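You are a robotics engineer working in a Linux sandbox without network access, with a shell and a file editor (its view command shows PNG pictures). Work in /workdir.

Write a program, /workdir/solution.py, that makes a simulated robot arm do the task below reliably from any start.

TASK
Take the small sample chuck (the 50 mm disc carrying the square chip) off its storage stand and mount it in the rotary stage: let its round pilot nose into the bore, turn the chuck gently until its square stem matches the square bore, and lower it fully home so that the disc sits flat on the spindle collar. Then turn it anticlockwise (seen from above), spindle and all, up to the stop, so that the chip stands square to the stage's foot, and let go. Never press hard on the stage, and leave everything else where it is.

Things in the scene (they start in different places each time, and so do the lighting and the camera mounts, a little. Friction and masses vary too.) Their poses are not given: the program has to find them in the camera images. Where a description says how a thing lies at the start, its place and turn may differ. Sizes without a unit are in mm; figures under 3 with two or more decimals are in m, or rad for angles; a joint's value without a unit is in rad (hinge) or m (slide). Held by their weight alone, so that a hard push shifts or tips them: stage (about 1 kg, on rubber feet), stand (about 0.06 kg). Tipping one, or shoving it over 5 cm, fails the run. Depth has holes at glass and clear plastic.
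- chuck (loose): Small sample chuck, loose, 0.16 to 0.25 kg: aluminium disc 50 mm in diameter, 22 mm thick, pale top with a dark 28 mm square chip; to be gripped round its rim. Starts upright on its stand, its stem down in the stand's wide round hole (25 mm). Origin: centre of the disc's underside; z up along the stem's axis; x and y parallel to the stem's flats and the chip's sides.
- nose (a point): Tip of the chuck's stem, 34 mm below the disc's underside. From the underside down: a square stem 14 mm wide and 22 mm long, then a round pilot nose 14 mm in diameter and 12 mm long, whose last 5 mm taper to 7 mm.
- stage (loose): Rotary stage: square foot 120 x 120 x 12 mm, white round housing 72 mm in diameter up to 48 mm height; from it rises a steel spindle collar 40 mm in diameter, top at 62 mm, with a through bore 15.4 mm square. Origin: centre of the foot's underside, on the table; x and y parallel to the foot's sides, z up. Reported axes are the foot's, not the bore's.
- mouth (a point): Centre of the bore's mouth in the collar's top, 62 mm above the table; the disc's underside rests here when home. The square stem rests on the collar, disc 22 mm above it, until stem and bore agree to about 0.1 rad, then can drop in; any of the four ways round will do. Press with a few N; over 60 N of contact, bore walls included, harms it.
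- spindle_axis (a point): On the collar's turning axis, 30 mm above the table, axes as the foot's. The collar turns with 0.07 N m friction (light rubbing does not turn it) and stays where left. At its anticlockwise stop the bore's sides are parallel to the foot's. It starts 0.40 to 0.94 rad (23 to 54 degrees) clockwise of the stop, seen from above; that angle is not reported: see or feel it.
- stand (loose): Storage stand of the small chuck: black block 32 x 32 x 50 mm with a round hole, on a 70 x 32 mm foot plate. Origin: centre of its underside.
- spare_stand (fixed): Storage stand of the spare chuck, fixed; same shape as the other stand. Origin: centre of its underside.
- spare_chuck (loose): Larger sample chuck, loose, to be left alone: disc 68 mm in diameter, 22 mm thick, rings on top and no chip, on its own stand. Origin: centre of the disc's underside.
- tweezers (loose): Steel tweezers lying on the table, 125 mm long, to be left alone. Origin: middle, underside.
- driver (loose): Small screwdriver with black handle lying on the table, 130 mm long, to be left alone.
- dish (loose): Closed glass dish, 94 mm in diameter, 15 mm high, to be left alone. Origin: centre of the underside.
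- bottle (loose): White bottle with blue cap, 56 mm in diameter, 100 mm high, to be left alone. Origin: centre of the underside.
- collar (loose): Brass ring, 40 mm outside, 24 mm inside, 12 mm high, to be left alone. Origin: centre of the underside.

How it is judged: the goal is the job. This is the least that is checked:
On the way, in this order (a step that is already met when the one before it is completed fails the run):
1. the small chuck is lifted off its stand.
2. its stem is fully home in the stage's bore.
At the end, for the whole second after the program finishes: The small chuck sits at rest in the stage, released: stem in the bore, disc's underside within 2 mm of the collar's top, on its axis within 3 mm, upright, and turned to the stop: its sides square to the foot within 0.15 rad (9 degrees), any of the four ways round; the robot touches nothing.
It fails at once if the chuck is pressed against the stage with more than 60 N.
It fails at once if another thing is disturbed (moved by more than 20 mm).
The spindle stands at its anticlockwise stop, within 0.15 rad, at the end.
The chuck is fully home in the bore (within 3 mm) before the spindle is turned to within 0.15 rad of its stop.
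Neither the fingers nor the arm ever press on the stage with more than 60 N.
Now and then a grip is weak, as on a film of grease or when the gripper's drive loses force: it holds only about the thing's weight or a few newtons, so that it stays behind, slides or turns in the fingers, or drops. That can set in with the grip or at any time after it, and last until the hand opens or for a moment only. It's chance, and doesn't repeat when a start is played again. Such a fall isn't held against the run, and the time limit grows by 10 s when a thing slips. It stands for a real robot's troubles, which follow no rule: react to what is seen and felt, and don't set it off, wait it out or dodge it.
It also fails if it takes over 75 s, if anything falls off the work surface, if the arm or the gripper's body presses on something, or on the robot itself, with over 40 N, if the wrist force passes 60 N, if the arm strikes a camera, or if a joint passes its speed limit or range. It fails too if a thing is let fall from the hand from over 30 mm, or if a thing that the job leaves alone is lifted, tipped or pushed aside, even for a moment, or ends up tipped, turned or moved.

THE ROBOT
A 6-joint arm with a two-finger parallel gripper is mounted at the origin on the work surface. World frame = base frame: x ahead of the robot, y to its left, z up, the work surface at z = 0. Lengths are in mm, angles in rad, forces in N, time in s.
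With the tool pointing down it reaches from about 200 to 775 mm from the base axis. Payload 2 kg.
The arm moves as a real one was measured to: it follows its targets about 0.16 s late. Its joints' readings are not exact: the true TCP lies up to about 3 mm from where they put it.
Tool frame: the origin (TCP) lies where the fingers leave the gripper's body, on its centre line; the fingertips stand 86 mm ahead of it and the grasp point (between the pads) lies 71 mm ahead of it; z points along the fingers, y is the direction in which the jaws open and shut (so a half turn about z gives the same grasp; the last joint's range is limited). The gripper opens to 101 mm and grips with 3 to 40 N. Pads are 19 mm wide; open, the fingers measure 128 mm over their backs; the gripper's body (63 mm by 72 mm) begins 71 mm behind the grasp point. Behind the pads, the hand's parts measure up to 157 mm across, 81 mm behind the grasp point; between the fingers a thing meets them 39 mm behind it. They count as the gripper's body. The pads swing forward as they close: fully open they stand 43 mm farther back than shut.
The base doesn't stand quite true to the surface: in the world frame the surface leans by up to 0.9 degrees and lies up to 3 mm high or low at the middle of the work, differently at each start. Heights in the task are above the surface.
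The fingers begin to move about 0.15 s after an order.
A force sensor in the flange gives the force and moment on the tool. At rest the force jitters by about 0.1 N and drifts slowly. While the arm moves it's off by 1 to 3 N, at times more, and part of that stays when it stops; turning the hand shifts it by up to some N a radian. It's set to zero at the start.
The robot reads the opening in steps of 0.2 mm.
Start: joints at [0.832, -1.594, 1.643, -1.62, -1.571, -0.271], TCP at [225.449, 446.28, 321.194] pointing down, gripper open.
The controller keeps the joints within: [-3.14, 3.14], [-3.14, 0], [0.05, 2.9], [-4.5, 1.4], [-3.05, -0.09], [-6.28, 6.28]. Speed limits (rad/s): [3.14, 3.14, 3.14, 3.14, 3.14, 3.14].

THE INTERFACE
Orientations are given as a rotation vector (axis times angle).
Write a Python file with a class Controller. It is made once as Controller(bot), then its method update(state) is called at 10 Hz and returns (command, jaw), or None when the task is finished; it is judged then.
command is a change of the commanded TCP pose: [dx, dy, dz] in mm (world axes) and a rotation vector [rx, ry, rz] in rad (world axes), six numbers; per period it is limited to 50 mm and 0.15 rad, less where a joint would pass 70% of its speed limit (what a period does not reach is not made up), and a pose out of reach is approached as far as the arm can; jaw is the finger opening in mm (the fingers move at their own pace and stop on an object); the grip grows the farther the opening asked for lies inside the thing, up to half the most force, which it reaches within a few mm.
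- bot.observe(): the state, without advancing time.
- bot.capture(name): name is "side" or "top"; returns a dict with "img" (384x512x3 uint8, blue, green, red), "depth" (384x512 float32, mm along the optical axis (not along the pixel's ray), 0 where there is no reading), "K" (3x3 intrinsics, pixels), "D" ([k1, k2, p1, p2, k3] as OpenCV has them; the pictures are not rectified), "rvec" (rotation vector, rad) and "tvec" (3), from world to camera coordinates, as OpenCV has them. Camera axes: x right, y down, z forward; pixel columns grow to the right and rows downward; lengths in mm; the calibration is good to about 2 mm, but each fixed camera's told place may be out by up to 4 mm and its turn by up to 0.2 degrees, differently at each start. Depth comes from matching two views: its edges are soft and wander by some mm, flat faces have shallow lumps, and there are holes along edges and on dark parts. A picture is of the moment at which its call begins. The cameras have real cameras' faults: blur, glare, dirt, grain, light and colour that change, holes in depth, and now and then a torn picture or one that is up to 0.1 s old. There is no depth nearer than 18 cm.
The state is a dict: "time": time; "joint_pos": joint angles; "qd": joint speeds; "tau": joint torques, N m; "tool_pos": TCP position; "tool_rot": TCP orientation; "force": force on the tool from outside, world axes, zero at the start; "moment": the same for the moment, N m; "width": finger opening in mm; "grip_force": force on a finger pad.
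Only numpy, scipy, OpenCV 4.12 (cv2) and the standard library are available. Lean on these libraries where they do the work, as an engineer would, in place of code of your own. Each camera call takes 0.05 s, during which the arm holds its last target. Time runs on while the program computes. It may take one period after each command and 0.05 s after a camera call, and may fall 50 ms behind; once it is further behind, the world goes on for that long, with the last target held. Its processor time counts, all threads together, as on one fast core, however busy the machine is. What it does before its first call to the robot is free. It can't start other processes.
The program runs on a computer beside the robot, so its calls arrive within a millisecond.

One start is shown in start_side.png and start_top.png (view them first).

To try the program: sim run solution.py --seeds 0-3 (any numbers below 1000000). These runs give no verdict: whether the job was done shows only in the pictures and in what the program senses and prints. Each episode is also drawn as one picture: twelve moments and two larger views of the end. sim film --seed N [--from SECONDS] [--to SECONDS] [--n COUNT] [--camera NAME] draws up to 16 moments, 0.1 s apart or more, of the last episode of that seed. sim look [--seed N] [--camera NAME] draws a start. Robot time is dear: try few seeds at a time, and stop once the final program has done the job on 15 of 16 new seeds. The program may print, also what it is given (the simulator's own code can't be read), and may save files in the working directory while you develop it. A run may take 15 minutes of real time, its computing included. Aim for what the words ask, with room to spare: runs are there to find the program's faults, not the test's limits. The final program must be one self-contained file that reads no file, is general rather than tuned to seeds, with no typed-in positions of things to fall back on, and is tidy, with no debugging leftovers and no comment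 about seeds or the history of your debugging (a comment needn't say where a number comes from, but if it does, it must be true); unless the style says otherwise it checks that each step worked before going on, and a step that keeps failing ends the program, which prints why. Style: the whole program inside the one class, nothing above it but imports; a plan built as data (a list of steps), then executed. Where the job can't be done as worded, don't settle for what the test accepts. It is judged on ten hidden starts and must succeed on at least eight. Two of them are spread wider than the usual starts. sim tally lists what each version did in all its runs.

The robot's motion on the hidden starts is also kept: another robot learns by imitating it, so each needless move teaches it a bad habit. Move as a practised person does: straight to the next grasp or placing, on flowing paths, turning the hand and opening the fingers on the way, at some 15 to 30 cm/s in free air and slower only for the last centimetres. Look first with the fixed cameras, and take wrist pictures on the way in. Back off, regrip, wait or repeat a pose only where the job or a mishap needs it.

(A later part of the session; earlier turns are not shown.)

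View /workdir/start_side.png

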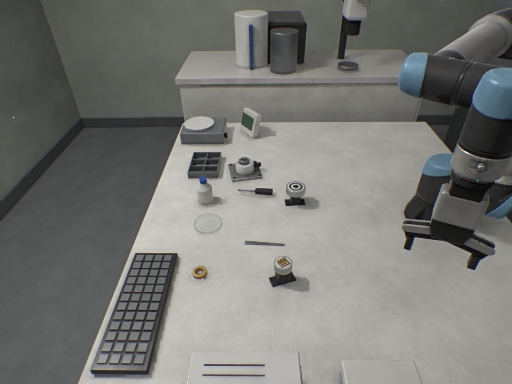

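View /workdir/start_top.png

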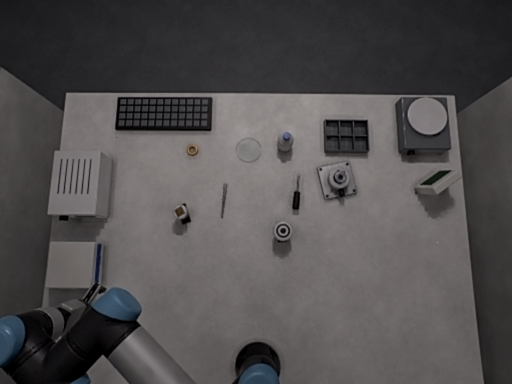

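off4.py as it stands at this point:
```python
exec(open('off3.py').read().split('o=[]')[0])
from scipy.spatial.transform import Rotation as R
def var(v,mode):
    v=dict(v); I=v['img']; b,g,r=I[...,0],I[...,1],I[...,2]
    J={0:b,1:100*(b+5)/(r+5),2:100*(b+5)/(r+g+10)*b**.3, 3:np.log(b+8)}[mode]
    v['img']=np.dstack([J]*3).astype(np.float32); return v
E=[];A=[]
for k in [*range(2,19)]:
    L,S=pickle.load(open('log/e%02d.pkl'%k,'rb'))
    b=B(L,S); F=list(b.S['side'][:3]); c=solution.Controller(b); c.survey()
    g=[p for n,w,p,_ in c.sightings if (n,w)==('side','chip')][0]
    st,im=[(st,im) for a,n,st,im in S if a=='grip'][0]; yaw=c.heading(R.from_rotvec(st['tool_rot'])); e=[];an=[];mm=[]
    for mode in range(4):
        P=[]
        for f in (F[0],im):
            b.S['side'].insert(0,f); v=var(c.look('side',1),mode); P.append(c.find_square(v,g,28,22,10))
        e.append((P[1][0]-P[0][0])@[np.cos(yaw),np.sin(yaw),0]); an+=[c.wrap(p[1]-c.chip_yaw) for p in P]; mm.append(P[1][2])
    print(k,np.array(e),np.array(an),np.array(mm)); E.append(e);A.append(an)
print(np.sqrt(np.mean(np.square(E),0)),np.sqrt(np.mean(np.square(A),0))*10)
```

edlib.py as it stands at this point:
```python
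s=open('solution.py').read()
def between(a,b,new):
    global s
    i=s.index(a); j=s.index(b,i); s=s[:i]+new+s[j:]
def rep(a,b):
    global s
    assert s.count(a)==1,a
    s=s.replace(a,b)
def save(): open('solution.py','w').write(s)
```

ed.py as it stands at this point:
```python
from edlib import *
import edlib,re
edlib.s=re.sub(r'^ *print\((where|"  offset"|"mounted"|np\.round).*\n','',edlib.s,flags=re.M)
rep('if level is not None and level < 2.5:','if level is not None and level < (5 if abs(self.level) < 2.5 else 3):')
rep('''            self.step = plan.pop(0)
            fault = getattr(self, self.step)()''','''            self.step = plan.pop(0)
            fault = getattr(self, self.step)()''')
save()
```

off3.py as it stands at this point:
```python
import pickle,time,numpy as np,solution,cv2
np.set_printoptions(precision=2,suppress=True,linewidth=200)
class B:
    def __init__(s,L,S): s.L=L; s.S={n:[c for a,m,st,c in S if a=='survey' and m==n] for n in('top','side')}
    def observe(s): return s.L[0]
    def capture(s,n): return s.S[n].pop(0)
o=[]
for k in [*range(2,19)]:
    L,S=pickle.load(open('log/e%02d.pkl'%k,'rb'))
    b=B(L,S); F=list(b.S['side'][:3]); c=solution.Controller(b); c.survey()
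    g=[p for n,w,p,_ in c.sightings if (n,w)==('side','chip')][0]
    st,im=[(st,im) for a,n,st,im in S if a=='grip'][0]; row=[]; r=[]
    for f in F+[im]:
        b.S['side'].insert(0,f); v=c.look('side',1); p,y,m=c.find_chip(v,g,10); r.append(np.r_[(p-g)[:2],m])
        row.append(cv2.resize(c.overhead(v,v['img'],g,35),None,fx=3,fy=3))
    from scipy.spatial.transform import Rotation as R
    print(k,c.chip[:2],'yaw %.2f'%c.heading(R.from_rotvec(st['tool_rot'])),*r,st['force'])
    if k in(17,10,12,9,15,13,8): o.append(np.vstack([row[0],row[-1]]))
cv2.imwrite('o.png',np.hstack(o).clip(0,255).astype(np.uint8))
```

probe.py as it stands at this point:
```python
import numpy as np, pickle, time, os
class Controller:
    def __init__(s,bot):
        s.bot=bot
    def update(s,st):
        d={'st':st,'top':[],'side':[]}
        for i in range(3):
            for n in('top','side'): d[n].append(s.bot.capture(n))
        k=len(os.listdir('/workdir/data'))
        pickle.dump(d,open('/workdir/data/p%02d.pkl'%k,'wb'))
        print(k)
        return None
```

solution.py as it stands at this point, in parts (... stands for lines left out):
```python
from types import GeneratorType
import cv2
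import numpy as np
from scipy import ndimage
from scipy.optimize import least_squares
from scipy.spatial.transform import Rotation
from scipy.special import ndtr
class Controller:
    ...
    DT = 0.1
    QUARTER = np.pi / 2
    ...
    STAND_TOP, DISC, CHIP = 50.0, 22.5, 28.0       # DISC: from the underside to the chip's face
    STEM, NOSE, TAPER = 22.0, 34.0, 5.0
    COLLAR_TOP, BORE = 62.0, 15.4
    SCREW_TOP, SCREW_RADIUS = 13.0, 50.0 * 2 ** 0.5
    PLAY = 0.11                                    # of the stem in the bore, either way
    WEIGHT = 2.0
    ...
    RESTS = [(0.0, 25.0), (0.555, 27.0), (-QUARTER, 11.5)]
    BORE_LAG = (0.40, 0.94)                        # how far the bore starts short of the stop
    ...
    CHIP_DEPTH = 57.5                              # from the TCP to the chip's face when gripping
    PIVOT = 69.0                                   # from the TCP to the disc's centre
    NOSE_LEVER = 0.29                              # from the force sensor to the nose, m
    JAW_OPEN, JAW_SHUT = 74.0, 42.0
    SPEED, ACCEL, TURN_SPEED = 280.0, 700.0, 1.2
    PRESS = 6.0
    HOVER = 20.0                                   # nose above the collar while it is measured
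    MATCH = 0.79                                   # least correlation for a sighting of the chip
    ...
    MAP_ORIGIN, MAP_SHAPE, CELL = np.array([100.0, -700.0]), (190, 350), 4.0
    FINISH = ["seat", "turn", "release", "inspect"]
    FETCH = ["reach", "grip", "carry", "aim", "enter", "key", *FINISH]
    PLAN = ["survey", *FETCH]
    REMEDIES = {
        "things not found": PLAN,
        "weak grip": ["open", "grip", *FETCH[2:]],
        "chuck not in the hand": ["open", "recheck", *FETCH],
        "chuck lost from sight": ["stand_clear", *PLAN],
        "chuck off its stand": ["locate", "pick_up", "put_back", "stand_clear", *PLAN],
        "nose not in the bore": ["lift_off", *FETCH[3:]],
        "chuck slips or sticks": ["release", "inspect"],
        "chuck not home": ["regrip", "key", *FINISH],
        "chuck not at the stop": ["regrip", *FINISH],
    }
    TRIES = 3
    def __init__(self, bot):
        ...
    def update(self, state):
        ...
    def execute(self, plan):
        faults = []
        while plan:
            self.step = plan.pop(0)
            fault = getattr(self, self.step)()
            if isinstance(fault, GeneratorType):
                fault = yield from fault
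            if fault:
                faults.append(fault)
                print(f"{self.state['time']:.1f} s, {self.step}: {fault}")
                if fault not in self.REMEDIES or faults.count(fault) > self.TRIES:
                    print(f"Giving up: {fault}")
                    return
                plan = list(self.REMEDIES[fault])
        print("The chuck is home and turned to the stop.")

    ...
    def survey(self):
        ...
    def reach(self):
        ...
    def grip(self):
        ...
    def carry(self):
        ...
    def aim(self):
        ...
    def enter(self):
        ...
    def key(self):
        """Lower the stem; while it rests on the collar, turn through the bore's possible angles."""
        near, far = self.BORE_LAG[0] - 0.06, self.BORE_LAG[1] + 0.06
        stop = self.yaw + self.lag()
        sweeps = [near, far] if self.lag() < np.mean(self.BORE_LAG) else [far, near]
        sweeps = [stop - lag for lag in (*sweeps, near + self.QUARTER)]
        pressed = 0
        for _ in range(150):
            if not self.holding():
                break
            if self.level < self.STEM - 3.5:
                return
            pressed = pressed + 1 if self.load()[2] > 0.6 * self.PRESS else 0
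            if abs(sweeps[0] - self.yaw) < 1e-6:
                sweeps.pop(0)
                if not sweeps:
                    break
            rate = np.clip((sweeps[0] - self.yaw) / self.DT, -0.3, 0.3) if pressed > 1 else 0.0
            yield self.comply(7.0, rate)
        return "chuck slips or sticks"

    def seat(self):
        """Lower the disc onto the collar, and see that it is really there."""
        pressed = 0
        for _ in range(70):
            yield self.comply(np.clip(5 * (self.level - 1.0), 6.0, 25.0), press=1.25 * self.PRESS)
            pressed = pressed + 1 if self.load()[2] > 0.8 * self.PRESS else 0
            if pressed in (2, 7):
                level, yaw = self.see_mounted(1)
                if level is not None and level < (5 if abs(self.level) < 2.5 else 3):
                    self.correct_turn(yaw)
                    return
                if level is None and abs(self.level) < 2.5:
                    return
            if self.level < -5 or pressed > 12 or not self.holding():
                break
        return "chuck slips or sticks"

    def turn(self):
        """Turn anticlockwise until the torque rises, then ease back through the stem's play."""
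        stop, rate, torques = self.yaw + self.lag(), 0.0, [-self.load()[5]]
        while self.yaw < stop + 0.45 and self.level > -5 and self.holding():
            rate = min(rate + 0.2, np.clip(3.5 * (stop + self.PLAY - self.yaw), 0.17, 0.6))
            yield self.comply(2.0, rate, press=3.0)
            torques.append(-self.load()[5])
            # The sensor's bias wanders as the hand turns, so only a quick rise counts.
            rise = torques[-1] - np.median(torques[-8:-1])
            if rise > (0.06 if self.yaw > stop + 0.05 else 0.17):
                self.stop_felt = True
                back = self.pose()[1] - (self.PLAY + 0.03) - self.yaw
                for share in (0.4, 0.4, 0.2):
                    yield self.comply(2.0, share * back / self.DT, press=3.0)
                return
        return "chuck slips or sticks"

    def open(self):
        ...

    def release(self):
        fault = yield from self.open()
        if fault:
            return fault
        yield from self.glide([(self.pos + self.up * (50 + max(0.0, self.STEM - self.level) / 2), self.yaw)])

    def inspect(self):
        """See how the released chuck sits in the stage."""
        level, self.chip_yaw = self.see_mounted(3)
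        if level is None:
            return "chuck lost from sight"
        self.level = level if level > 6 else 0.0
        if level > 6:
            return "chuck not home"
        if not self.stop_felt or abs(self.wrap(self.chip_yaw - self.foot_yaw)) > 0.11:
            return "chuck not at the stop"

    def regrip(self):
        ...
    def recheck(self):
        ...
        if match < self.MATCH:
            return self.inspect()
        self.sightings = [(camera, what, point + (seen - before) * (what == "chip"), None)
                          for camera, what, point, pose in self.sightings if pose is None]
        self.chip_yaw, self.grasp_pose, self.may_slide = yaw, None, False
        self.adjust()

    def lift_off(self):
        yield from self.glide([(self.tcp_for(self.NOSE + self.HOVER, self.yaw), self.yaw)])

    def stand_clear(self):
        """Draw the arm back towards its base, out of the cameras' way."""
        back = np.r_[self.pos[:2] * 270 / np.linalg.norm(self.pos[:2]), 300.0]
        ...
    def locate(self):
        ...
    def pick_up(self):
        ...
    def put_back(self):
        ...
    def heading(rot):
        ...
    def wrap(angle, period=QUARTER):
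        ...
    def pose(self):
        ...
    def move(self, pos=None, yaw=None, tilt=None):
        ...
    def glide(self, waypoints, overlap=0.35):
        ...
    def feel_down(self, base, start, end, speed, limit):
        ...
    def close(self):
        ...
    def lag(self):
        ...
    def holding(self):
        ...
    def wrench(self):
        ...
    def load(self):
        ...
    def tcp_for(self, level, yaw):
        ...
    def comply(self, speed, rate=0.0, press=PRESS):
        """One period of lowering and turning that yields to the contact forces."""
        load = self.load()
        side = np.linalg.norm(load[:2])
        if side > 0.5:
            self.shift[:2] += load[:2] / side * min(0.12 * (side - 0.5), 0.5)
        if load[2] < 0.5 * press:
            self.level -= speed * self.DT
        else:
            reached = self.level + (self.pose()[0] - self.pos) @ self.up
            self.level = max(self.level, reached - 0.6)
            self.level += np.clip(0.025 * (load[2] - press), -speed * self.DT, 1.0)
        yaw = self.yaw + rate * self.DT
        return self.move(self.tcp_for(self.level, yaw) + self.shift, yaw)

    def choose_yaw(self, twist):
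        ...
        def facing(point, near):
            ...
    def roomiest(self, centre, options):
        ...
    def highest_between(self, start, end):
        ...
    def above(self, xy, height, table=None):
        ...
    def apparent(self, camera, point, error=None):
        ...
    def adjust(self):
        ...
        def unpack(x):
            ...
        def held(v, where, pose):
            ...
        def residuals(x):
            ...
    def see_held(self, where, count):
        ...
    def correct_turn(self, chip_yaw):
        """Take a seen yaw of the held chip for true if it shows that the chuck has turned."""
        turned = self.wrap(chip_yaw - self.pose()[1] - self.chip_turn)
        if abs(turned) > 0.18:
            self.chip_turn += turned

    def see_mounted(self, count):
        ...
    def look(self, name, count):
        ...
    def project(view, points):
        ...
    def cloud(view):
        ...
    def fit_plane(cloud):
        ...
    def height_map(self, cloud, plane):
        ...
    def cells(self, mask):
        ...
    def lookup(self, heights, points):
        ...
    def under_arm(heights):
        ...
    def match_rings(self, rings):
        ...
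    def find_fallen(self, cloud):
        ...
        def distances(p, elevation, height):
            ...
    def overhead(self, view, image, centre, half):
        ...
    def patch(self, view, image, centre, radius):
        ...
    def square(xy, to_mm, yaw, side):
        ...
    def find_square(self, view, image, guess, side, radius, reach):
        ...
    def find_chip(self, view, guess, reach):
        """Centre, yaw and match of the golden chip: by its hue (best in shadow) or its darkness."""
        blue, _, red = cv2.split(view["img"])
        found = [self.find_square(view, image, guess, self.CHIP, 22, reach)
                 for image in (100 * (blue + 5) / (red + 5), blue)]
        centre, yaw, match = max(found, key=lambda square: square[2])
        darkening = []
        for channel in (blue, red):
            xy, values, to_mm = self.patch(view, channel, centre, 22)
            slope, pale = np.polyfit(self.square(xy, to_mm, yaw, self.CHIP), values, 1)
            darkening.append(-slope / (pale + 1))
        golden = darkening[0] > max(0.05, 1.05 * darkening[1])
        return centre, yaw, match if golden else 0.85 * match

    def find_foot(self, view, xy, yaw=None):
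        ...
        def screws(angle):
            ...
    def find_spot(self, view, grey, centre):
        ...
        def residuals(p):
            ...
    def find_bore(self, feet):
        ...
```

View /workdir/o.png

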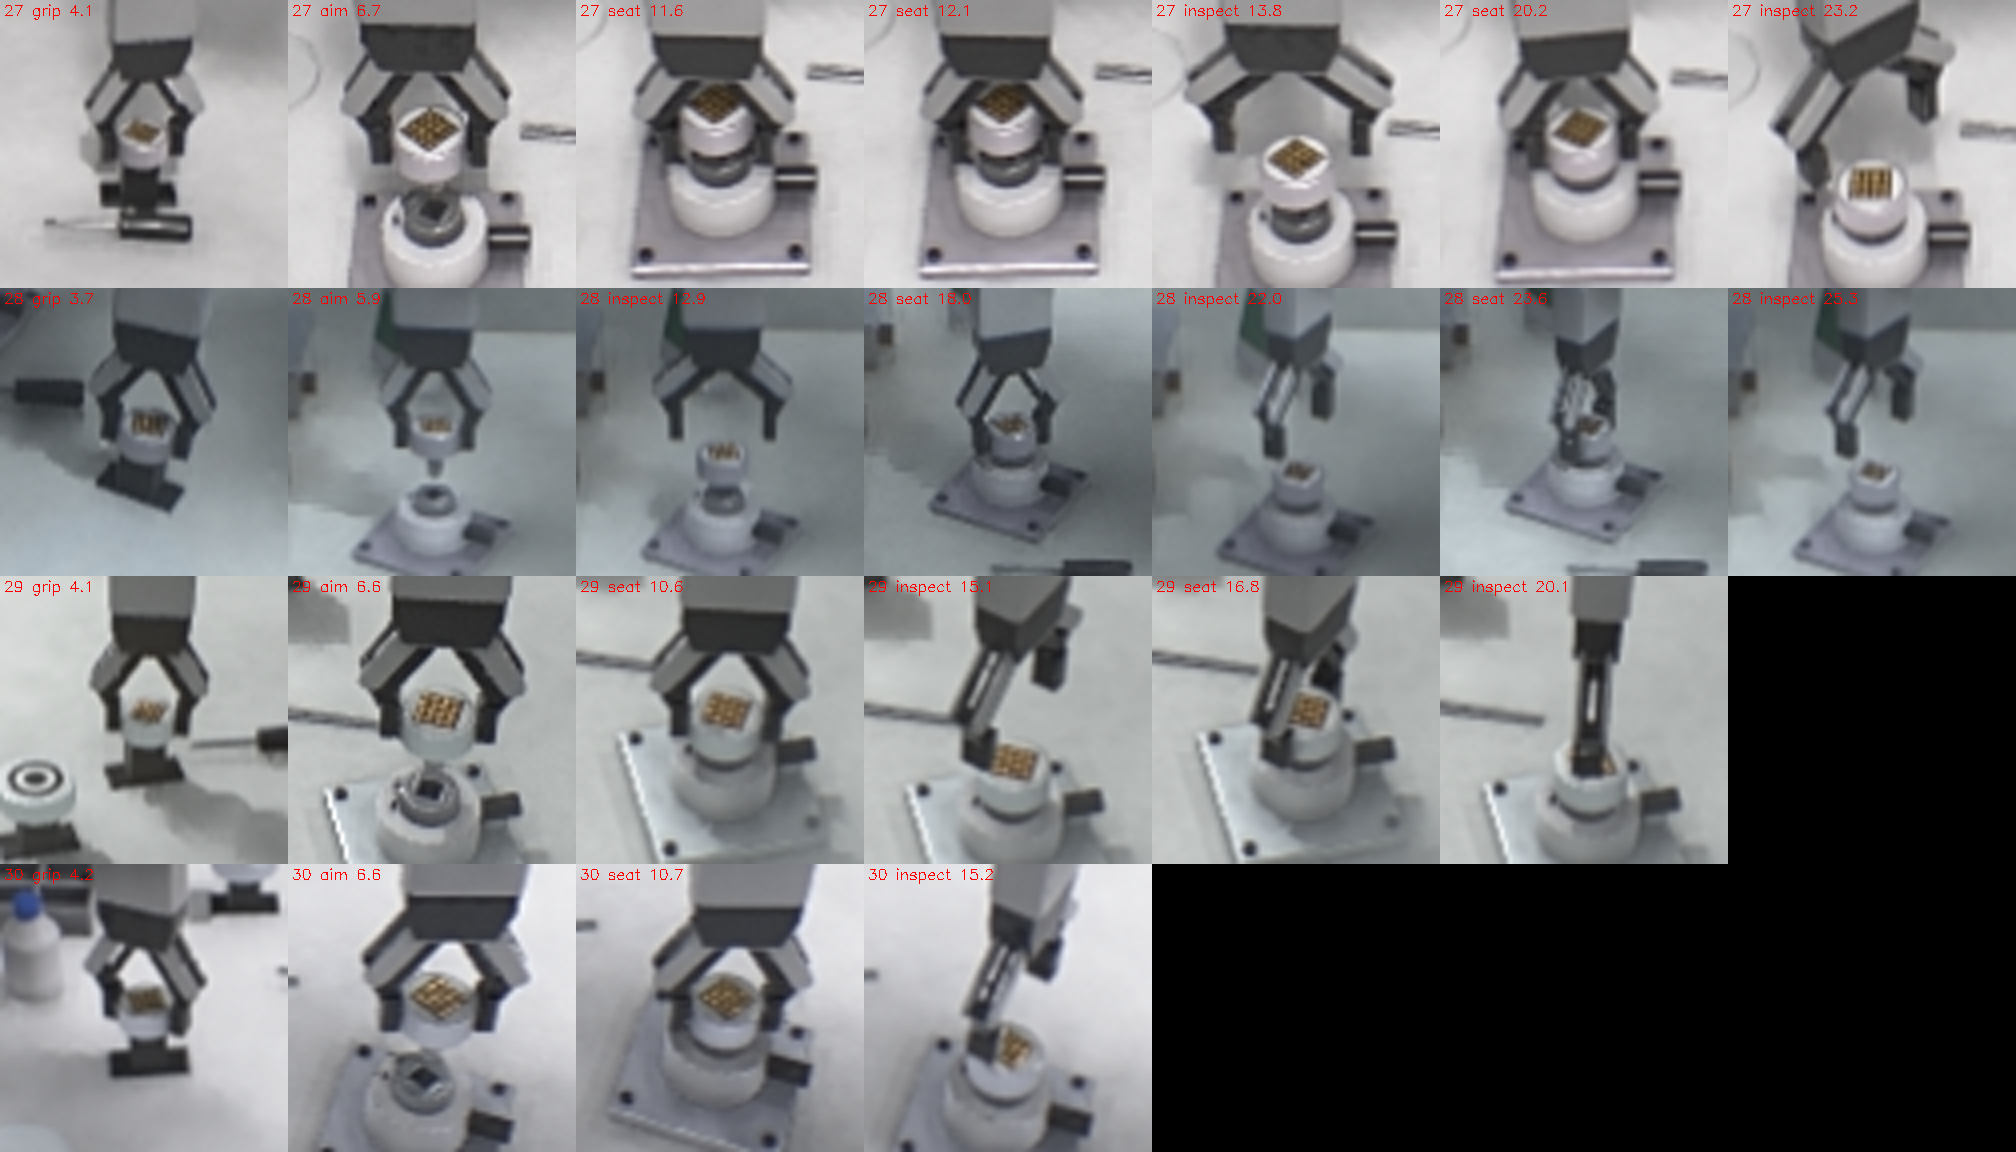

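```bash
cd /workdir; cat > off4.py <<'E'
exec(open('off3.py').read().split('o=[]')[0])
from scipy.spatial.transform import Rotation as R
rows=[]
for k in [*range(2,19),*range(20,31)]:
    L,S=pickle.load(open('log/e%02d.pkl'%k,'rb'))
    b=B(L,S); c=solution.Controller(b); c.survey(); turn=None; last=None
    for a,n,st,im in S:
        if a in('inspect','recheck'): break
        if a in('grip','aim','seat') and a!=last:
            last=a; yaw=c.heading(R.from_rotvec(st['tool_rot']))
            if turn is None: turn=c.chip_yaw-yaw
            b.S['side'].insert(0,im); v=c.look('side',1); g=c.apparent('side',st['tool_pos']-[0,0,57.5]); bl,_,rd=cv2.split(v['img'])
            r=[c.find_square(v,I,g,28,22,10) for I in(100*(bl+5)/(rd+5),bl)]; ray=g-v['eye']
            rows.append([ray@ray/abs(ray[2])/348,k,*[c.wrap(q[1]-yaw-turn) for q in r],*[q[2] for q in r]])
print(np.array(sorted(rows)))
E
python3 off4.py
```

```text
[[ 3.11  2.    0.04  0.02  0.92  0.87]
 [ 3.17  2.    0.02  0.01  0.92  0.88]
 [ 3.61 26.   -0.01  0.01  0.94  0.73]
 [ 3.62 26.   -0.01 -0.03  0.93  0.75]
 [ 3.64 27.   -0.02 -0.03  0.92  0.91]
 [ 3.66 27.   -0.01 -0.02  0.    0.  ]
 [ 3.69 29.    0.03  0.02  0.93  0.88]
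 [ 3.7  29.    0.02  0.02  0.93  0.9 ]
 [ 3.73 30.    0.05  0.02  0.95  0.78]
 [ 3.75 30.    0.07  0.01  0.94  0.87]
 [ 3.8   5.    0.01 -0.04  0.94  0.87]
 [ 3.81  5.   -0.01 -0.02  0.95  0.92]
 [ 4.    9.    0.01  0.03  0.94  0.89]
 [ 4.    9.    0.02 -0.02  0.95  0.91]
 [ 4.5  21.    0.03  0.03  0.92  0.83]
 [ 4.5  18.    0.03  0.03  0.92  0.83]
 [ 4.5  11.    0.04  0.05  0.93  0.82]
 [ 4.5   3.   -0.04 -0.04  0.93  0.89]
 [ 4.8  26.    0.   -0.06  0.94  0.88]
 [ 5.18  2.   -0.01 -0.01  0.92  0.94]
 [ 5.33 28.    0.19  0.06  0.91  0.86]
 [ 5.4  25.   -0.06 -0.08  0.92  0.87]
 [ 5.43  5.   -0.06 -0.04  0.94  0.85]
 [ 5.48 30.    0.04 -0.03  0.96  0.91]
 [ 5.5   4.    0.03 -0.01  0.89  0.85]
 [ 5.61  4.    0.01 -0.02  0.94  0.87]
 [ 5.66  8.   -0.01 -0.1   0.94  0.79]
 [ 5.71  7.    0.06  0.04  0.93  0.92]
 [ 5.94 15.    0.02  0.    0.95  0.81]
 [ 6.11 20.    0.03 -0.01  0.91  0.83]
 [ 6.11 13.    0.01 -0.1   0.94  0.81]
 [ 6.28 27.    0.01 -0.01  0.94  0.93]
 [ 6.31 29.   -0.03  0.06  0.94  0.91]
 [ 6.36  9.   -0.03 -0.1   0.94  0.88]
 [ 6.38  4.    0.02  0.04  0.95  0.85]
 [ 6.76  8.   -0.02  0.04  0.94  0.91]
 [ 6.96  8.    0.03 -0.02  0.95  0.91]
 [ 7.16  7.   -0.03  0.02  0.94  0.89]
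 [ 7.41 12.   -0.02  0.1   0.92  0.73]
 [ 7.41 17.    0.03  0.14  0.91  0.73]
 [ 7.41 22.    0.02  0.12  0.9   0.74]
 [ 7.41  7.   -0.09  0.05  0.92  0.88]
 [ 7.58  6.    0.08  0.01  0.93  0.9 ]
 [ 7.64 28.   -0.06 -0.    0.95  0.85]
 [ 7.75  3.    0.01 -0.04  0.93  0.93]
 [ 7.96 10.    0.01 -0.07  0.93  0.85]
 [ 7.96 23.   -0.01 -0.03  0.94  0.87]
 [ 8.06  3.   -0.01 -0.01  0.95  0.9 ]
 [ 8.32 16.    0.09  0.02  0.93  0.9 ]
 [ 8.32 14.   -0.   -0.    0.92  0.86]
 [ 8.32 24.    0.07 -0.    0.93  0.88]]
```

```bash
cd /workdir; cat > ed.py <<'E'
from edlib import *
rep('''        centre, yaw, match = max(found, key=lambda square: square[2])
''','''        (_, other_yaw, other), (centre, yaw, match) = sorted(found, key=lambda square: square[2])
        if other > self.MATCH and view["eye"] is not None and abs(self.wrap(other_yaw - yaw)) < 0.25:
            yaw += self.wrap(other_yaw - yaw) * (1 - match) / (2 - match - other)
'''.replace(' and view["eye"] is not None',''))
rep('abs(turned) > 0.18','abs(turned) > 0.3')
rep('self.foot_yaw)) > 0.11','self.foot_yaw)) > 0.13')
rep('stop + 0.45','stop + 0.55')
rep('''            # The sensor's bias wanders as the hand turns, so only a quick rise counts.
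            rise = torques[-1] - np.median(torques[-8:-1])
            if rise > (0.06 if self.yaw > stop + 0.05 else 0.17):''','''            # The sensor's bias wanders as the hand turns, so only a quick rise counts, and it
            # must be more than the spindle's friction.
            rise = torques[-1] - np.median(torques[-10:-1])
            if rise > (0.12 if self.yaw > stop else 0.18):''')
rep('(self.PLAY + 0.03)','(self.PLAY + 0.04)')
between('        yield from self.glide([(self.pos + self.up * (50','    def inspect','''        # Rise until the side camera sees the chip under the nearer fingertip.
        sight = self.eyes["side"] - self.mouth
        rise = 15 + 70 * sight[2] / np.linalg.norm(sight[:2])
        yield from self.glide([(self.pos + self.up * rise, self.yaw)])

''')
rep('''"chuck lost from sight": ["stand_clear", *PLAN],''','''"chuck lost from sight": ["stand_clear", "seek"],
        "chuck not in the stage": PLAN,''')
rep('''    def lift_off(self)''','''    def seek(self):
        """With the arm out of the way, look at the stage once more."""
        fault = self.inspect()
        return "chuck not in the stage" if fault == "chuck lost from sight" else fault

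    def lift_off(self)''')
rep('''        if load[2] < 0.5 * press:
            self.level -= speed * self.DT
''','''        if load[2] < (0.6 if speed < 15 else 1.0) * press:
            self.level -= speed * self.DT / (2 if side > 3 else 1)
''')
rep('self.load()[2] > 0.6 * self.PRESS else','self.load()[2] > 0.65 * self.PRESS else')
rep('self.load()[2] > 0.8 * self.PRESS else','self.load()[2] > 0.9 * self.PRESS else')
rep('''            self.step = plan.pop(0)
            fault = getattr(self, self.step)()''','''            step = plan.pop(0)
            fault = getattr(self, step)()''')
rep('{self.step}','{step}')
save()
E
python3 ed.py; sed -i 's/^    def update(s,st):/    def __getattribute__(s,n):\n        if n in STEPS and sys._getframe(1).f_code.co_name=="execute": s.step=n\n        return object.__getattribute__(s,n)\n&/; s/^import pickle, os/import pickle, os, sys\nSTEPS=set(Controller.PLAN).union(*Controller.REMEDIES.values())/' dbg.txt; cat solution.py
```

```text
from types import GeneratorType

import cv2
import numpy as np
from scipy import ndimage
from scipy.optimize import least_squares
from scipy.spatial.transform import Rotation
from scipy.special import ndtr


class Controller:
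    """Moves the small chuck from its stand into the rotary stage and turns it to the stop.

    The plan is a list of steps. A step that moves yields one command per period. Every step returns
    None when it has worked, or else the name of a fault, whose remedy replaces the rest of the plan.
    Lengths are in mm, angles in rad, forces in N, torques in N m.
    """

    DT = 0.1
    QUARTER = np.pi / 2

    # Sizes of the things.
    STAND_TOP, DISC, CHIP = 50.0, 22.5, 28.0       # DISC: from the underside to the chip's face
    STEM, NOSE, TAPER = 22.0, 34.0, 5.0
    COLLAR_TOP, BORE = 62.0, 15.4
    SCREW_TOP, SCREW_RADIUS = 13.0, 50.0 * 2 ** 0.5
    PLAY = 0.11                                    # of the stem in the bore, either way
    WEIGHT = 2.0
    # How a fallen chuck rests (its axis's elevation, its disc's centre height): on its rim, on rim
    # and nose, on its face.
    RESTS = [(0.0, 25.0), (0.555, 27.0), (-QUARTER, 11.5)]
    BORE_LAG = (0.40, 0.94)                        # how far the bore starts short of the stop

    # The hand.
    CHIP_DEPTH = 57.5                              # from the TCP to the chip's face when gripping
    PIVOT = 69.0                                   # from the TCP to the disc's centre
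    NOSE_LEVER = 0.29                              # from the force sensor to the nose, m
    JAW_OPEN, JAW_SHUT = 74.0, 42.0
    SPEED, ACCEL, TURN_SPEED = 280.0, 700.0, 1.2
    PRESS = 6.0
    HOVER = 20.0                                   # nose above the collar while it is measured

    MATCH = 0.79                                   # least correlation for a sighting of the chip

    # The height map that covers the arm's reach.
    MAP_ORIGIN, MAP_SHAPE, CELL = np.array([100.0, -700.0]), (190, 350), 4.0

    FINISH = ["seat", "turn", "release", "inspect"]
    FETCH = ["reach", "grip", "carry", "aim", "enter", "key", *FINISH]
    PLAN = ["survey", *FETCH]
    REMEDIES = {
        "things not found": PLAN,
        "weak grip": ["open", "grip", *FETCH[2:]],
        "chuck not in the hand": ["open", "recheck", *FETCH],
        "chuck lost from sight": ["stand_clear", "seek"],
        "chuck not in the stage": PLAN,
        "chuck off its stand": ["locate", "pick_up", "put_back", "stand_clear", *PLAN],
        "nose not in the bore": ["lift_off", *FETCH[3:]],
        "chuck slips or sticks": ["release", "inspect"],
        "chuck not home": ["regrip", "key", *FINISH],
        "chuck not at the stop": ["regrip", *FINISH],
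    }
    TRIES = 3

    def __init__(self, bot):
        self.bot = bot
        self.state = bot.observe()
        self.pos = np.array(self.state["tool_pos"], float)
        self.rot = Rotation.from_rotvec(self.state["tool_rot"])
        self.tcp, self.yaw, self.tilt = self.pos, self.heading(self.rot), 0.0
        self.first_heights, self.shift, self.stop_felt = None, np.zeros(3), False
        self.jaw = self.state["width"]
        self.commands = self.execute(list(self.PLAN))

    def update(self, state):
        self.state = state
        return next(self.commands, None)

    def execute(self, plan):
        faults = []
        while plan:
            step = plan.pop(0)
            fault = getattr(self, step)()
            if isinstance(fault, GeneratorType):
                fault = yield from fault
            if fault:
                faults.append(fault)
                print(f"{self.state['time']:.1f} s, {step}: {fault}")
                if fault not in self.REMEDIES or faults.count(fault) > self.TRIES:
                    print(f"Giving up: {fault}")
                    return
                plan = list(self.REMEDIES[fault])
        print("The chuck is home and turned to the stop.")

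    # ---------------------------------------------------------------- steps

    def survey(self):
        """Find the table, the stage and the chuck with both fixed cameras."""
        top, side = self.look("top", 3), self.look("side", 3)
        clouds = {"top": self.cloud(top), "side": self.cloud(side)}
        self.eyes = {"top": top["eye"], "side": side["eye"]}
        self.planes = {name: self.fit_plane(cloud) for name, cloud in clouds.items()}
        self.heights = self.height_map(clouds["top"], self.planes["top"])
        if self.first_heights is None:
            self.table = np.r_[self.planes["top"][:2], 0.0]
        places = self.match_rings([(0, 20, 65, 84), (29, 38, -20, 50)])
        chips = [self.find_chip(top, self.above(xy, self.STAND_TOP + self.DISC), 8) for xy in places]
        chip, chip_yaw, match = max(chips, key=lambda found: found[2], default=(None, None, 0))
        if match < self.MATCH:
            return "things not found" if self.first_heights is None else "chuck off its stand"
        places = self.match_rings([(10, 18, 50, 68), (22, 32, 38, 58), (44, 58, 5, 22)])
        foot, foot_yaw = self.find_foot(top, places[0]) if places else (None, None)
        if foot is None:
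            return "things not found"
        self.first_heights, self.chip_yaw, self.foot_yaw = self.heights, chip_yaw, foot_yaw
        self.sightings = [("top", "foot", foot, None), ("top", "chip", chip, None)]
        side_foot, _ = self.find_foot(side, foot[:2], foot_yaw)
        if side_foot is not None:
            self.sightings.append(("side", "foot", side_foot, None))
        side_chip, _, match = self.find_chip(side, chip, 18)
        if match > self.MATCH:
            self.sightings.append(("side", "chip", side_chip, None))
        self.bore_yaw = self.find_bore([(top, foot), (side, side_foot)])
        self.guess, self.grasp_pose, self.may_slide = {"foot": foot[:2], "chip": chip[:2]}, None, False
        self.adjust()

    def reach(self):
        """Go to the chuck, the hand turned so that the side camera sees between the fingers."""
        yaw = self.choose_yaw(self.wrap(self.bore_yaw - self.chip_yaw))
        target = self.chip + self.up * self.CHIP_DEPTH
        self.jaw = self.JAW_OPEN
        yield from self.glide([(target + self.up * 60, yaw), (target, yaw)])

    def grip(self):
        yield from self.close()
        if not self.holding():
            return "chuck not in the hand"
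        if self.state["grip_force"] < 10:
            return "weak grip"
        self.grasp_pose = self.pose()
        self.chip_turn = self.chip_yaw - self.yaw
        self.adjust()
        self.see_held("pick", 1)

    def carry(self):
        """Lift the stem out of the stand and bring it over the stage, turned like the bore."""
        yaw = self.yaw + self.wrap(self.bore_yaw - self.yaw - self.chip_turn)
        hover = self.tcp_for(self.NOSE + self.HOVER, yaw)
        clear = self.highest_between(self.chip[:2], self.mouth[:2]) + self.HOVER + 5
        rise = clear - (self.STAND_TOP - self.NOSE)
        fall = clear - (self.COLLAR_TOP + self.HOVER)
        path = [(self.pos + self.up * rise, self.yaw), (hover + self.up * fall, yaw), (hover, yaw)]
        for command in self.glide(path):
            yield command
            if not self.holding():
                return "chuck not in the hand"

    def aim(self):
        """Measure the held chuck against the stage and bring the nose just above the bore."""
        yield self.move()
        yield self.move()
        if not self.holding():
            return "chuck not in the hand"
        self.see_held("place", 2)
        self.zero, self.shift, self.level = self.wrench(), np.zeros(3), self.NOSE + 3
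        self.stop_felt = False
        yaw = self.yaw + self.wrap(self.bore_yaw - self.yaw - self.chip_turn)
        yield from self.glide([(self.tcp_for(self.level, yaw), yaw)])

    def enter(self):
        """Lower the nose into the bore; if it lands on the collar, try the places round about."""
        sight = np.r_[self.mouth[:2] - self.eyes["side"][:2], 0.0]
        sight /= np.linalg.norm(sight)
        across = np.cross(self.up, sight)
        for ahead, aside in [(0, 0), (5, 0), (-5, 0), (0, 5), (0, -5), (10, 0), (-10, 0)]:
            if ahead or aside:
                self.level += 3
                self.shift = ahead * sight + aside * across
                yield from self.glide([(self.pos + self.up * 3, self.yaw),
                                       (self.tcp_for(self.level, self.yaw) + self.shift, self.yaw)], 0.1)
            levels, push = [], np.zeros(2)
            while len(levels) < 9 or levels[-9] - levels[-1] > 0.35:
                if not self.holding():
                    return "chuck not in the hand"
                load = self.load()
                if np.linalg.norm(load[:2]) > 0.8:
                    push = load[:2] / np.linalg.norm(load[:2])
                    if load[2] > 0.5 * self.PRESS:
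                        self.shift[:2] += 0.15 * push
                if self.level < self.STEM + 3:
                    self.shift[:2] += 0.3 * push      # off the wall, towards the bore's middle
                    return
                yield self.comply(8.0 if self.level > self.NOSE - self.TAPER else 12.0)
                levels.append(self.level)
            if self.level < self.NOSE - self.TAPER:
                return
        return "nose not in the bore"

    def key(self):
        """Lower the stem; while it rests on the collar, turn through the bore's possible angles."""
        near, far = self.BORE_LAG[0] - 0.06, self.BORE_LAG[1] + 0.06
        stop = self.yaw + self.lag()
        sweeps = [near, far] if self.lag() < np.mean(self.BORE_LAG) else [far, near]
        sweeps = [stop - lag for lag in (*sweeps, near + self.QUARTER)]
        pressed = 0
        for _ in range(150):
            if not self.holding():
                break
            if self.level < self.STEM - 3.5:
                return
            pressed = pressed + 1 if self.load()[2] > 0.65 * self.PRESS else 0
            if abs(sweeps[0] - self.yaw) < 1e-6:
                sweeps.pop(0)
                if not sweeps:
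                    break
            rate = np.clip((sweeps[0] - self.yaw) / self.DT, -0.3, 0.3) if pressed > 1 else 0.0
            yield self.comply(7.0, rate)
        return "chuck slips or sticks"

    def seat(self):
        """Lower the disc onto the collar, and see that it is really there."""
        pressed = 0
        for _ in range(70):
            yield self.comply(np.clip(5 * (self.level - 1.0), 6.0, 25.0), press=1.25 * self.PRESS)
            pressed = pressed + 1 if self.load()[2] > 0.9 * self.PRESS else 0
            if pressed in (2, 7):
                level, yaw = self.see_mounted(1)
                if level is not None and level < (5 if abs(self.level) < 2.5 else 3):
                    self.correct_turn(yaw)
                    return
                if level is None and abs(self.level) < 2.5:
                    return
            if self.level < -5 or pressed > 12 or not self.holding():
                break
        return "chuck slips or sticks"

    def turn(self):
        """Turn anticlockwise until the torque rises, then ease back through the stem's play."""
        stop, rate, torques = self.yaw + self.lag(), 0.0, [-self.load()[5]]
        while self.yaw < stop + 0.55 and self.level > -5 and self.holding():
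            rate = min(rate + 0.2, np.clip(3.5 * (stop + self.PLAY - self.yaw), 0.17, 0.6))
            yield self.comply(2.0, rate, press=3.0)
            torques.append(-self.load()[5])
            # The sensor's bias wanders as the hand turns, so only a quick rise counts, and it
            # must be more than the spindle's friction.
            rise = torques[-1] - np.median(torques[-10:-1])
            if rise > (0.12 if self.yaw > stop else 0.18):
                self.stop_felt = True
                back = self.pose()[1] - (self.PLAY + 0.04) - self.yaw
                for share in (0.4, 0.4, 0.2):
                    yield self.comply(2.0, share * back / self.DT, press=3.0)
                return
        return "chuck slips or sticks"

    def open(self):
        self.jaw = self.JAW_OPEN
        for _ in range(15):
            yield self.move()
            if self.state["width"] > 58:
                return
        return "hand does not open"

    def release(self):
        fault = yield from self.open()
        if fault:
            return fault
        # Rise until the side camera sees the chip under the nearer fingertip.
        sight = self.eyes["side"] - self.mouth
        rise = 15 + 70 * sight[2] / np.linalg.norm(sight[:2])
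        yield from self.glide([(self.pos + self.up * rise, self.yaw)])

    def inspect(self):
        """See how the released chuck sits in the stage."""
        level, self.chip_yaw = self.see_mounted(3)
        if level is None:
            return "chuck lost from sight"
        self.level = level if level > 6 else 0.0
        if level > 6:
            return "chuck not home"
        if not self.stop_felt or abs(self.wrap(self.chip_yaw - self.foot_yaw)) > 0.13:
            return "chuck not at the stop"

    def regrip(self):
        """Take the chuck again where it sits in the stage."""
        self.stop_felt = False
        self.offset = self.offset * [1, 1, 0]
        target = self.tcp_for(self.level, self.yaw) + self.shift
        yield from self.glide([(np.r_[target[:2], self.pos[2]], self.yaw), (target, self.yaw)])
        yield self.move()
        self.zero = self.wrench()
        yield from self.close()
        if not self.holding():
            return "chuck slips or sticks"
        self.zero[2] -= self.WEIGHT
        self.chip_turn = self.chip_yaw - self.yaw

    def recheck(self):
        """See whether the chuck has stayed on its stand, or else dropped into the bore."""
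        before = self.apparent("side", self.chip)
        seen, yaw, match = self.find_chip(self.look("side", 3), before, 12)
        if match < self.MATCH:
            return self.inspect()
        self.sightings = [(camera, what, point + (seen - before) * (what == "chip"), None)
                          for camera, what, point, pose in self.sightings if pose is None]
        self.chip_yaw, self.grasp_pose, self.may_slide = yaw, None, False
        self.adjust()

    def seek(self):
        """With the arm out of the way, look at the stage once more."""
        fault = self.inspect()
        return "chuck not in the stage" if fault == "chuck lost from sight" else fault

    def lift_off(self):
        yield from self.glide([(self.tcp_for(self.NOSE + self.HOVER, self.yaw), self.yaw)])

    def stand_clear(self):
        """Draw the arm back towards its base, out of the cameras' way."""
        back = np.r_[self.pos[:2] * 270 / np.linalg.norm(self.pos[:2]), 300.0]
        yield from self.glide([(self.pos + self.up * 70, self.yaw), (back, self.yaw, 0.0)])
        yield self.move()

    def locate(self):
        """Find the fallen chuck, and let it roll to rest."""
< truncated lines 324-579 >
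...e))
        slopes = np.array([residuals(step) for step in np.eye(len(scale)) * 0.01]).T
        base = residuals(start)
        x = np.linalg.lstsq((slopes - base[:, None]) / 0.01, -base, rcond=None)[0]
        v = unpack(x)
        self.misfit = residuals(x) @ residuals(x)
        self.table, self.up, self.chip = v["table"], v["up"], v["chip"]
        self.mouth = v["foot"] + self.up * (self.COLLAR_TOP - self.SCREW_TOP)
        self.offset, self.arm_error = v["offset"] + [0, 0, *v["slide"]], v["place"]
        self.camera_errors = {name: v[name] for name in self.eyes}

    def see_held(self, where, count):
        """Find the chip between the fingers, also if it has slid down, and add that to the fit."""
        view = self.look("side", count)
        self.state = self.bot.observe()
        pos, yaw = pose = self.pose()
        chip = pos + self.arm_error + Rotation.from_euler("z", yaw).apply(self.offset)
        for slide in (0, 7, 14):
            guess = self.apparent("side", chip - self.up * (self.CHIP_DEPTH + slide))
            seen, chip_yaw, match = self.find_chip(view, guess, 10)
            if match > self.MATCH:
                break
        else:
            return
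        self.correct_turn(chip_yaw)
        self.sightings = [s for s in self.sightings if s[1] != where] + [("side", where, seen, pose)]
        misfit = self.misfit
        self.adjust()
        if where == "place" and self.misfit > misfit + 12:
            self.may_slide = True
            self.adjust()

    def correct_turn(self, chip_yaw):
        """Take a seen yaw of the held chip for true if it shows that the chuck has turned."""
        turned = self.wrap(chip_yaw - self.pose()[1] - self.chip_turn)
        if abs(turned) > 0.3:
            self.chip_turn += turned

    def see_mounted(self, count):
        """The disc's height above the collar and the chip's yaw, if it is on the spindle's axis."""
        view, found = self.look("side", count), []
        home = self.apparent("side", self.mouth + self.up * self.DISC)
        for level in (0.0, self.STEM / 2, self.STEM):
            seen, yaw, match = self.find_chip(view, home + self.up * level, 12)
            ray = seen - view["eye"]
            (level, _), miss, _, _ = np.linalg.lstsq(np.c_[self.up, ray], seen - home, rcond=None)
            if match > self.MATCH and miss[0] < 4 ** 2 and -5 < level < self.STEM + 5:
                found.append((match, level, yaw))
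                if match > 0.88:
                    break
        return max(found)[1:] if found else (None, None)

    # ---------------------------------------------------------------- vision

    def look(self, name, count):
        """Several pictures from one camera, merged."""
        shots = [self.bot.capture(name) for _ in range(count)]
        view = dict(shots[-1])
        images = [shot["img"].astype(np.float32) for shot in shots]
        view["img"] = np.median([image * (128 / image.mean()) for image in images], axis=0)
        view["depths"] = [shot["depth"] for shot in shots]
        view["R"] = cv2.Rodrigues(view["rvec"])[0]
        view["eye"] = -view["R"].T @ view["tvec"]
        return view

    @staticmethod
    def project(view, points):
        local = np.reshape(points, (-1, 3)) @ view["R"].T + view["tvec"]
        return cv2.projectPoints(local, np.zeros(3), np.zeros(3), view["K"], view["D"])[0][:, 0]

    @staticmethod
    def cloud(view):
        count = np.count_nonzero(view["depths"], axis=0)
        rows, cols = np.nonzero(count)
        depth = np.sum(view["depths"], axis=0)[rows, cols] / count[rows, cols]
        rays = cv2.undistortPoints(np.c_[cols, rows].astype(np.float32)[:, None], view["K"], view["D"])
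        return np.c_[rays[:, 0] * depth[:, None], depth] @ view["R"] + view["eye"]

    @staticmethod
    def fit_plane(cloud):
        x, y, z = cloud.T
        near = (abs(x - 500) < 260) & (abs(y) < 500) & (abs(z) < 25)
        rows, z = np.c_[x[near] - 500, y[near], np.ones(near.sum())], z[near]
        keep = np.ones(len(z), bool)
        for band in (10, 6, 5, 5):
            plane = np.linalg.lstsq(rows[keep], z[keep], rcond=None)[0]
            keep = abs(rows @ plane - z) < band
        return plane

    def height_map(self, cloud, plane):
        cell = np.floor((cloud[:, :2] - self.MAP_ORIGIN) / self.CELL).astype(int)
        inside = np.all((cell >= 0) & (cell < self.MAP_SHAPE), axis=1)
        height = cloud[:, 2] - (cloud[:, :2] - [500, 0]) @ plane[:2] - plane[2]
        heights = np.full(self.MAP_SHAPE, -np.inf)
        np.maximum.at(heights, tuple(cell[inside].T), height[inside])
        nearest = ndimage.distance_transform_edt(np.isinf(heights), return_distances=False,
                                                 return_indices=True)
        return heights[tuple(nearest)]

    def cells(self, mask):
        return self.MAP_ORIGIN + (np.argwhere(mask) + 0.5) * self.CELL

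    def lookup(self, heights, points):
        cell = (points[:, :2] - self.MAP_ORIGIN) / self.CELL - 0.5
        return ndimage.map_coordinates(heights, cell.T, order=0, mode="nearest")

    @staticmethod
    def under_arm(heights):
        return ndimage.maximum_filter(heights, 9) > 130

    def match_rings(self, rings):
        """Best places in the height map for a round profile of (radius from, to, height from, to)."""
        radius = np.hypot(*np.mgrid[-15:16, -15:16]) * self.CELL
        score = 0
        for inner, outer, low, high in rings:
            ring = ((radius >= inner) & (radius < outer)).astype(np.float32)
            band = ((self.heights > low) & (self.heights < high)).astype(np.float32)
            score = score + cv2.filter2D(band, -1, ring / ring.sum()) / len(rings)
        places = []
        while len(places) < 3 and score.max() > 0.7:
            row, col = np.unravel_index(score.argmax(), score.shape)
            places.append(self.MAP_ORIGIN + (np.array([row, col]) + 0.5) * self.CELL)
            score[max(row - 12, 0):row + 13, max(col - 12, 0):col + 13] = 0
        return places

    def find_fallen(self, cloud):
        """Centre, heading and elevation of the axis of the chuck lying on its side, or None."""
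        before = ndimage.maximum_filter(self.first_heights, 3)
        hidden = self.under_arm(np.maximum(self.heights, before)) | (self.heights > 65)
        grown = ndimage.gaussian_filter(np.clip(self.heights - before, 0, 30) * ~hidden, 3.0)
        near = self.cells(grown == grown.max())[0]
        points = cloud[np.linalg.norm(cloud[:, :2] - near, axis=1) < 60]
        points = points - [0, 0, self.above(near, 0, self.planes["top"])[2]]
        points = points[(points[:, 2] > self.lookup(before, points).clip(8) + 6) & (points[:, 2] < 65)]
        if len(points) < 60:
            return None

        def distances(p, elevation, height):
            relative = points - [p[0], p[1], height]
            along = relative @ Rotation.from_euler("ZY", [p[2], -elevation]).apply([1, 0, 0])
            radial = np.sqrt(np.maximum(np.sum(relative ** 2, axis=1) - along ** 2, 0))
            parts = np.array([[abs(along) - 11, radial - 25], [abs(along + 26) - 17, radial - 7.5]])
            return (np.linalg.norm(parts.clip(0), axis=1) + parts.max(axis=1).clip(None, 0)).min(axis=0)

        fits = []
        for elevation, height in self.RESTS:
            for heading in np.arange(6) * np.pi / 3:
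                fit = least_squares(distances, [*near, heading], args=(elevation, height), loss="cauchy",
                                    f_scale=2.5, x_scale=[1, 1, 0.05], max_nfev=15)
                fits.append((fit.cost / len(points), *fit.x, elevation, height))
        cost, x, y, heading, elevation, height = min(fits)
        centre = self.above([x, y], height)
        centre[:2] -= (self.apparent("top", centre) - centre)[:2]
        return (centre, heading, elevation) if cost < 2.5 and elevation >= 0 else None

    def overhead(self, view, image, centre, half):
        """The level plane through `centre` as seen from above at 1 mm a pixel; rows run along y."""
        y, x = np.mgrid[-half:half:21j, -half:half:21j]
        coarse = self.project(view, np.dstack([x, y, 0 * x]) + centre).reshape(21, 21, 2)
        y, x = np.mgrid[0:20:(2 * half + 1) * 1j, 0:20:(2 * half + 1) * 1j].astype(np.float32)
        pixels = cv2.remap(coarse.astype(np.float32), x, y, cv2.INTER_LINEAR)
        return cv2.remap(image, pixels, None, cv2.INTER_CUBIC)

    def patch(self, view, image, centre, radius):
        """The pixels round `centre`: their places on its level, their values, and mm per pixel."""
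        middle, *ends = self.project(view, centre + np.eye(3, k=-1))
        to_pixels = (ends - middle).T
        n = int(radius * abs(to_pixels).sum(axis=1).max()) + 2
        pixels = np.mgrid[-n:n + 1, -n:n + 1].reshape(2, -1).T + middle.round().astype(int)
        to_mm = np.linalg.inv(to_pixels)
        xy = (pixels - middle) @ to_mm.T
        keep = np.hypot(*xy.T) < radius
        cols, rows = np.clip(pixels[keep], 0, np.array(image.shape[::-1]) - 1).T
        return xy[keep], image[rows, cols].astype(float), to_mm

    @staticmethod
    def square(xy, to_mm, yaw, side):
        """A square about the origin, blurred as the camera blurs it."""
        turn = np.array([[np.cos(yaw), np.sin(yaw)], [-np.sin(yaw), np.cos(yaw)]])
        local, blur = xy @ turn.T, 0.6 * np.linalg.norm(turn @ to_mm, axis=1)
        return (ndtr((side / 2 - local) / blur) - ndtr((-side / 2 - local) / blur)).prod(axis=-1)

    def find_square(self, view, image, guess, side, radius, reach):
        """Centre, yaw and match of a dark square on a paler disc, within `reach` of the guess."""
        plan = self.overhead(view, image, guess, radius + reach)
        grid = np.dstack(np.mgrid[-radius:radius + 1, -radius:radius + 1][::-1])
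        disc = (np.linalg.norm(grid, axis=2) <= radius).astype(np.float32)
        found = []
        for yaw in np.arange(8) * self.QUARTER / 8:
            template = -self.square(grid, 3 * np.eye(2), yaw, side).astype(np.float32)
            scores = cv2.matchTemplate(plan, template, cv2.TM_CCOEFF_NORMED, mask=disc)
            _, score, _, place = cv2.minMaxLoc(np.nan_to_num(scores, posinf=0, neginf=0))
            found.append((score, place, yaw))
        _, (x, y), yaw = max(found)
        centre = guess + [x - reach, y - reach, 0]
        xy, values, to_mm = self.patch(view, image, centre, radius)
        values = (values - values.mean()) / (values.std() + 1e-6)
        fit = least_squares(lambda p: p[3] - p[4] * self.square(xy - p[:2], to_mm, p[2], side) - values,
                            [0, 0, yaw, 1, 2], loss="soft_l1", f_scale=0.3,
                            x_scale=[1, 1, 0.1, 0.1, 0.1], max_nfev=15)
        match = np.sqrt(max(0.0, 1 - np.mean(fit.fun ** 2))) if fit.x[4] > 0.1 else 0.0
        return centre + [*fit.x[:2], 0], fit.x[2], match * (np.hypot(*fit.x[:2]) < 4)

    def find_chip(self, view, guess, reach):
        """Centre, yaw and match of the golden chip: by its hue (best in shadow) or its darkness."""
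        blue, _, red = cv2.split(view["img"])
        found = [self.find_square(view, image, guess, self.CHIP, 22, reach)
                 for image in (100 * (blue + 5) / (red + 5), blue)]
        (_, other_yaw, other), (centre, yaw, match) = sorted(found, key=lambda square: square[2])
        if other > self.MATCH and abs(self.wrap(other_yaw - yaw)) < 0.25:
            yaw += self.wrap(other_yaw - yaw) * (1 - match) / (2 - match - other)
        darkening = []
        for channel in (blue, red):
            xy, values, to_mm = self.patch(view, channel, centre, 22)
            slope, pale = np.polyfit(self.square(xy, to_mm, yaw, self.CHIP), values, 1)
            darkening.append(-slope / (pale + 1))
        golden = darkening[0] > max(0.05, 1.05 * darkening[1])
        return centre, yaw, match if golden else 0.85 * match

    def find_foot(self, view, xy, yaw=None):
        """Centre and yaw of the stage's foot from its four black screws; a known yaw is kept."""
        reach, half = 16, 100
        centre, grey = self.above(xy, self.SCREW_TOP), view["img"].mean(axis=2)
        image = np.log(self.overhead(view, grey, centre, half).clip(0) + 10)
        spots = np.sqrt(cv2.morphologyEx(cv2.GaussianBlur(image, (0, 0), 1.5), cv2.MORPH_BLACKHAT,
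                                         cv2.getStructuringElement(cv2.MORPH_ELLIPSE, (17, 17))))

        def screws(angle):
            angles = angle + (np.arange(4) + 0.5) * self.QUARTER
            return self.SCREW_RADIUS * np.c_[np.cos(angles), np.sin(angles)]

        found = []
        for angle in np.arange(0, self.QUARTER, 0.02) if yaw is None else [yaw]:
            scores = sum(spots[y - reach:y + reach + 1, x - reach:x + reach + 1]
                         for x, y in screws(angle).round().astype(int) + half)
            _, score, _, place = cv2.minMaxLoc(scores)
            found.append((score, place, angle))
        _, (x, y), angle = max(found)
        centre = centre + [x - reach, y - reach, 0]
        seen = np.array([screw + self.find_spot(view, grey, centre + [*screw, 0]) for screw in screws(angle)])
        good = np.isfinite(seen[:, 0])
        if good.sum() < (3 if yaw is None else 2):
            return None, None
        fit = least_squares(lambda p: (p[:2] + screws(p[2] if yaw is None else yaw) - seen)[good].ravel(),
                            [0, 0, angle], loss="soft_l1", f_scale=0.5)
        return centre + [*fit.x[:2], 0], fit.x[2]

    def find_spot(self, view, grey, centre):
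        """How far a small dark spot lies from `centre`; not a number if there is none."""
        xy, values, to_mm = self.patch(view, grey, centre, 9)
        values = values / (np.median(values) + 1e-6)
        shape = np.linalg.inv(0.3 * to_mm @ to_mm.T + 4 * np.eye(2))

        def residuals(p):
            return p[2] - p[3] * np.exp(-0.5 * np.sum((xy - p[:2]) @ shape * (xy - p[:2]), axis=1)) - values

        x = least_squares(residuals, [0, 0, 1, 0.7], loss="soft_l1", f_scale=0.1, max_nfev=12).x
        return x[:2] if np.hypot(*x[:2]) < 4 and x[3] > 0.4 * x[2] else np.full(2, np.nan)

    def find_bore(self, feet):
        """The bore's yaw from (view, foot) pairs, each counting by its sharpness and match."""
        middle = np.mean(self.BORE_LAG)
        lags, weights = [middle], [1 / 0.16 ** 2]
        for view, foot in feet:
            if foot is not None:
                mouth = foot + [0, 0, self.COLLAR_TOP - self.SCREW_TOP]
                _, yaw, match = self.find_square(view, view["img"].mean(axis=2), mouth, self.BORE, 14, 2)
                ray = mouth - view["eye"]
                pixel = ray @ ray / abs(ray[2]) / view["K"][0, 0]
                lags.append(middle + self.wrap(self.foot_yaw - yaw - middle))
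                weights.append(1 / ((1.01 - match ** 2) * (0.009 * pixel ** 2) ** 2))
        return self.foot_yaw - np.clip(np.average(lags, weights=weights), *self.BORE_LAG)
```

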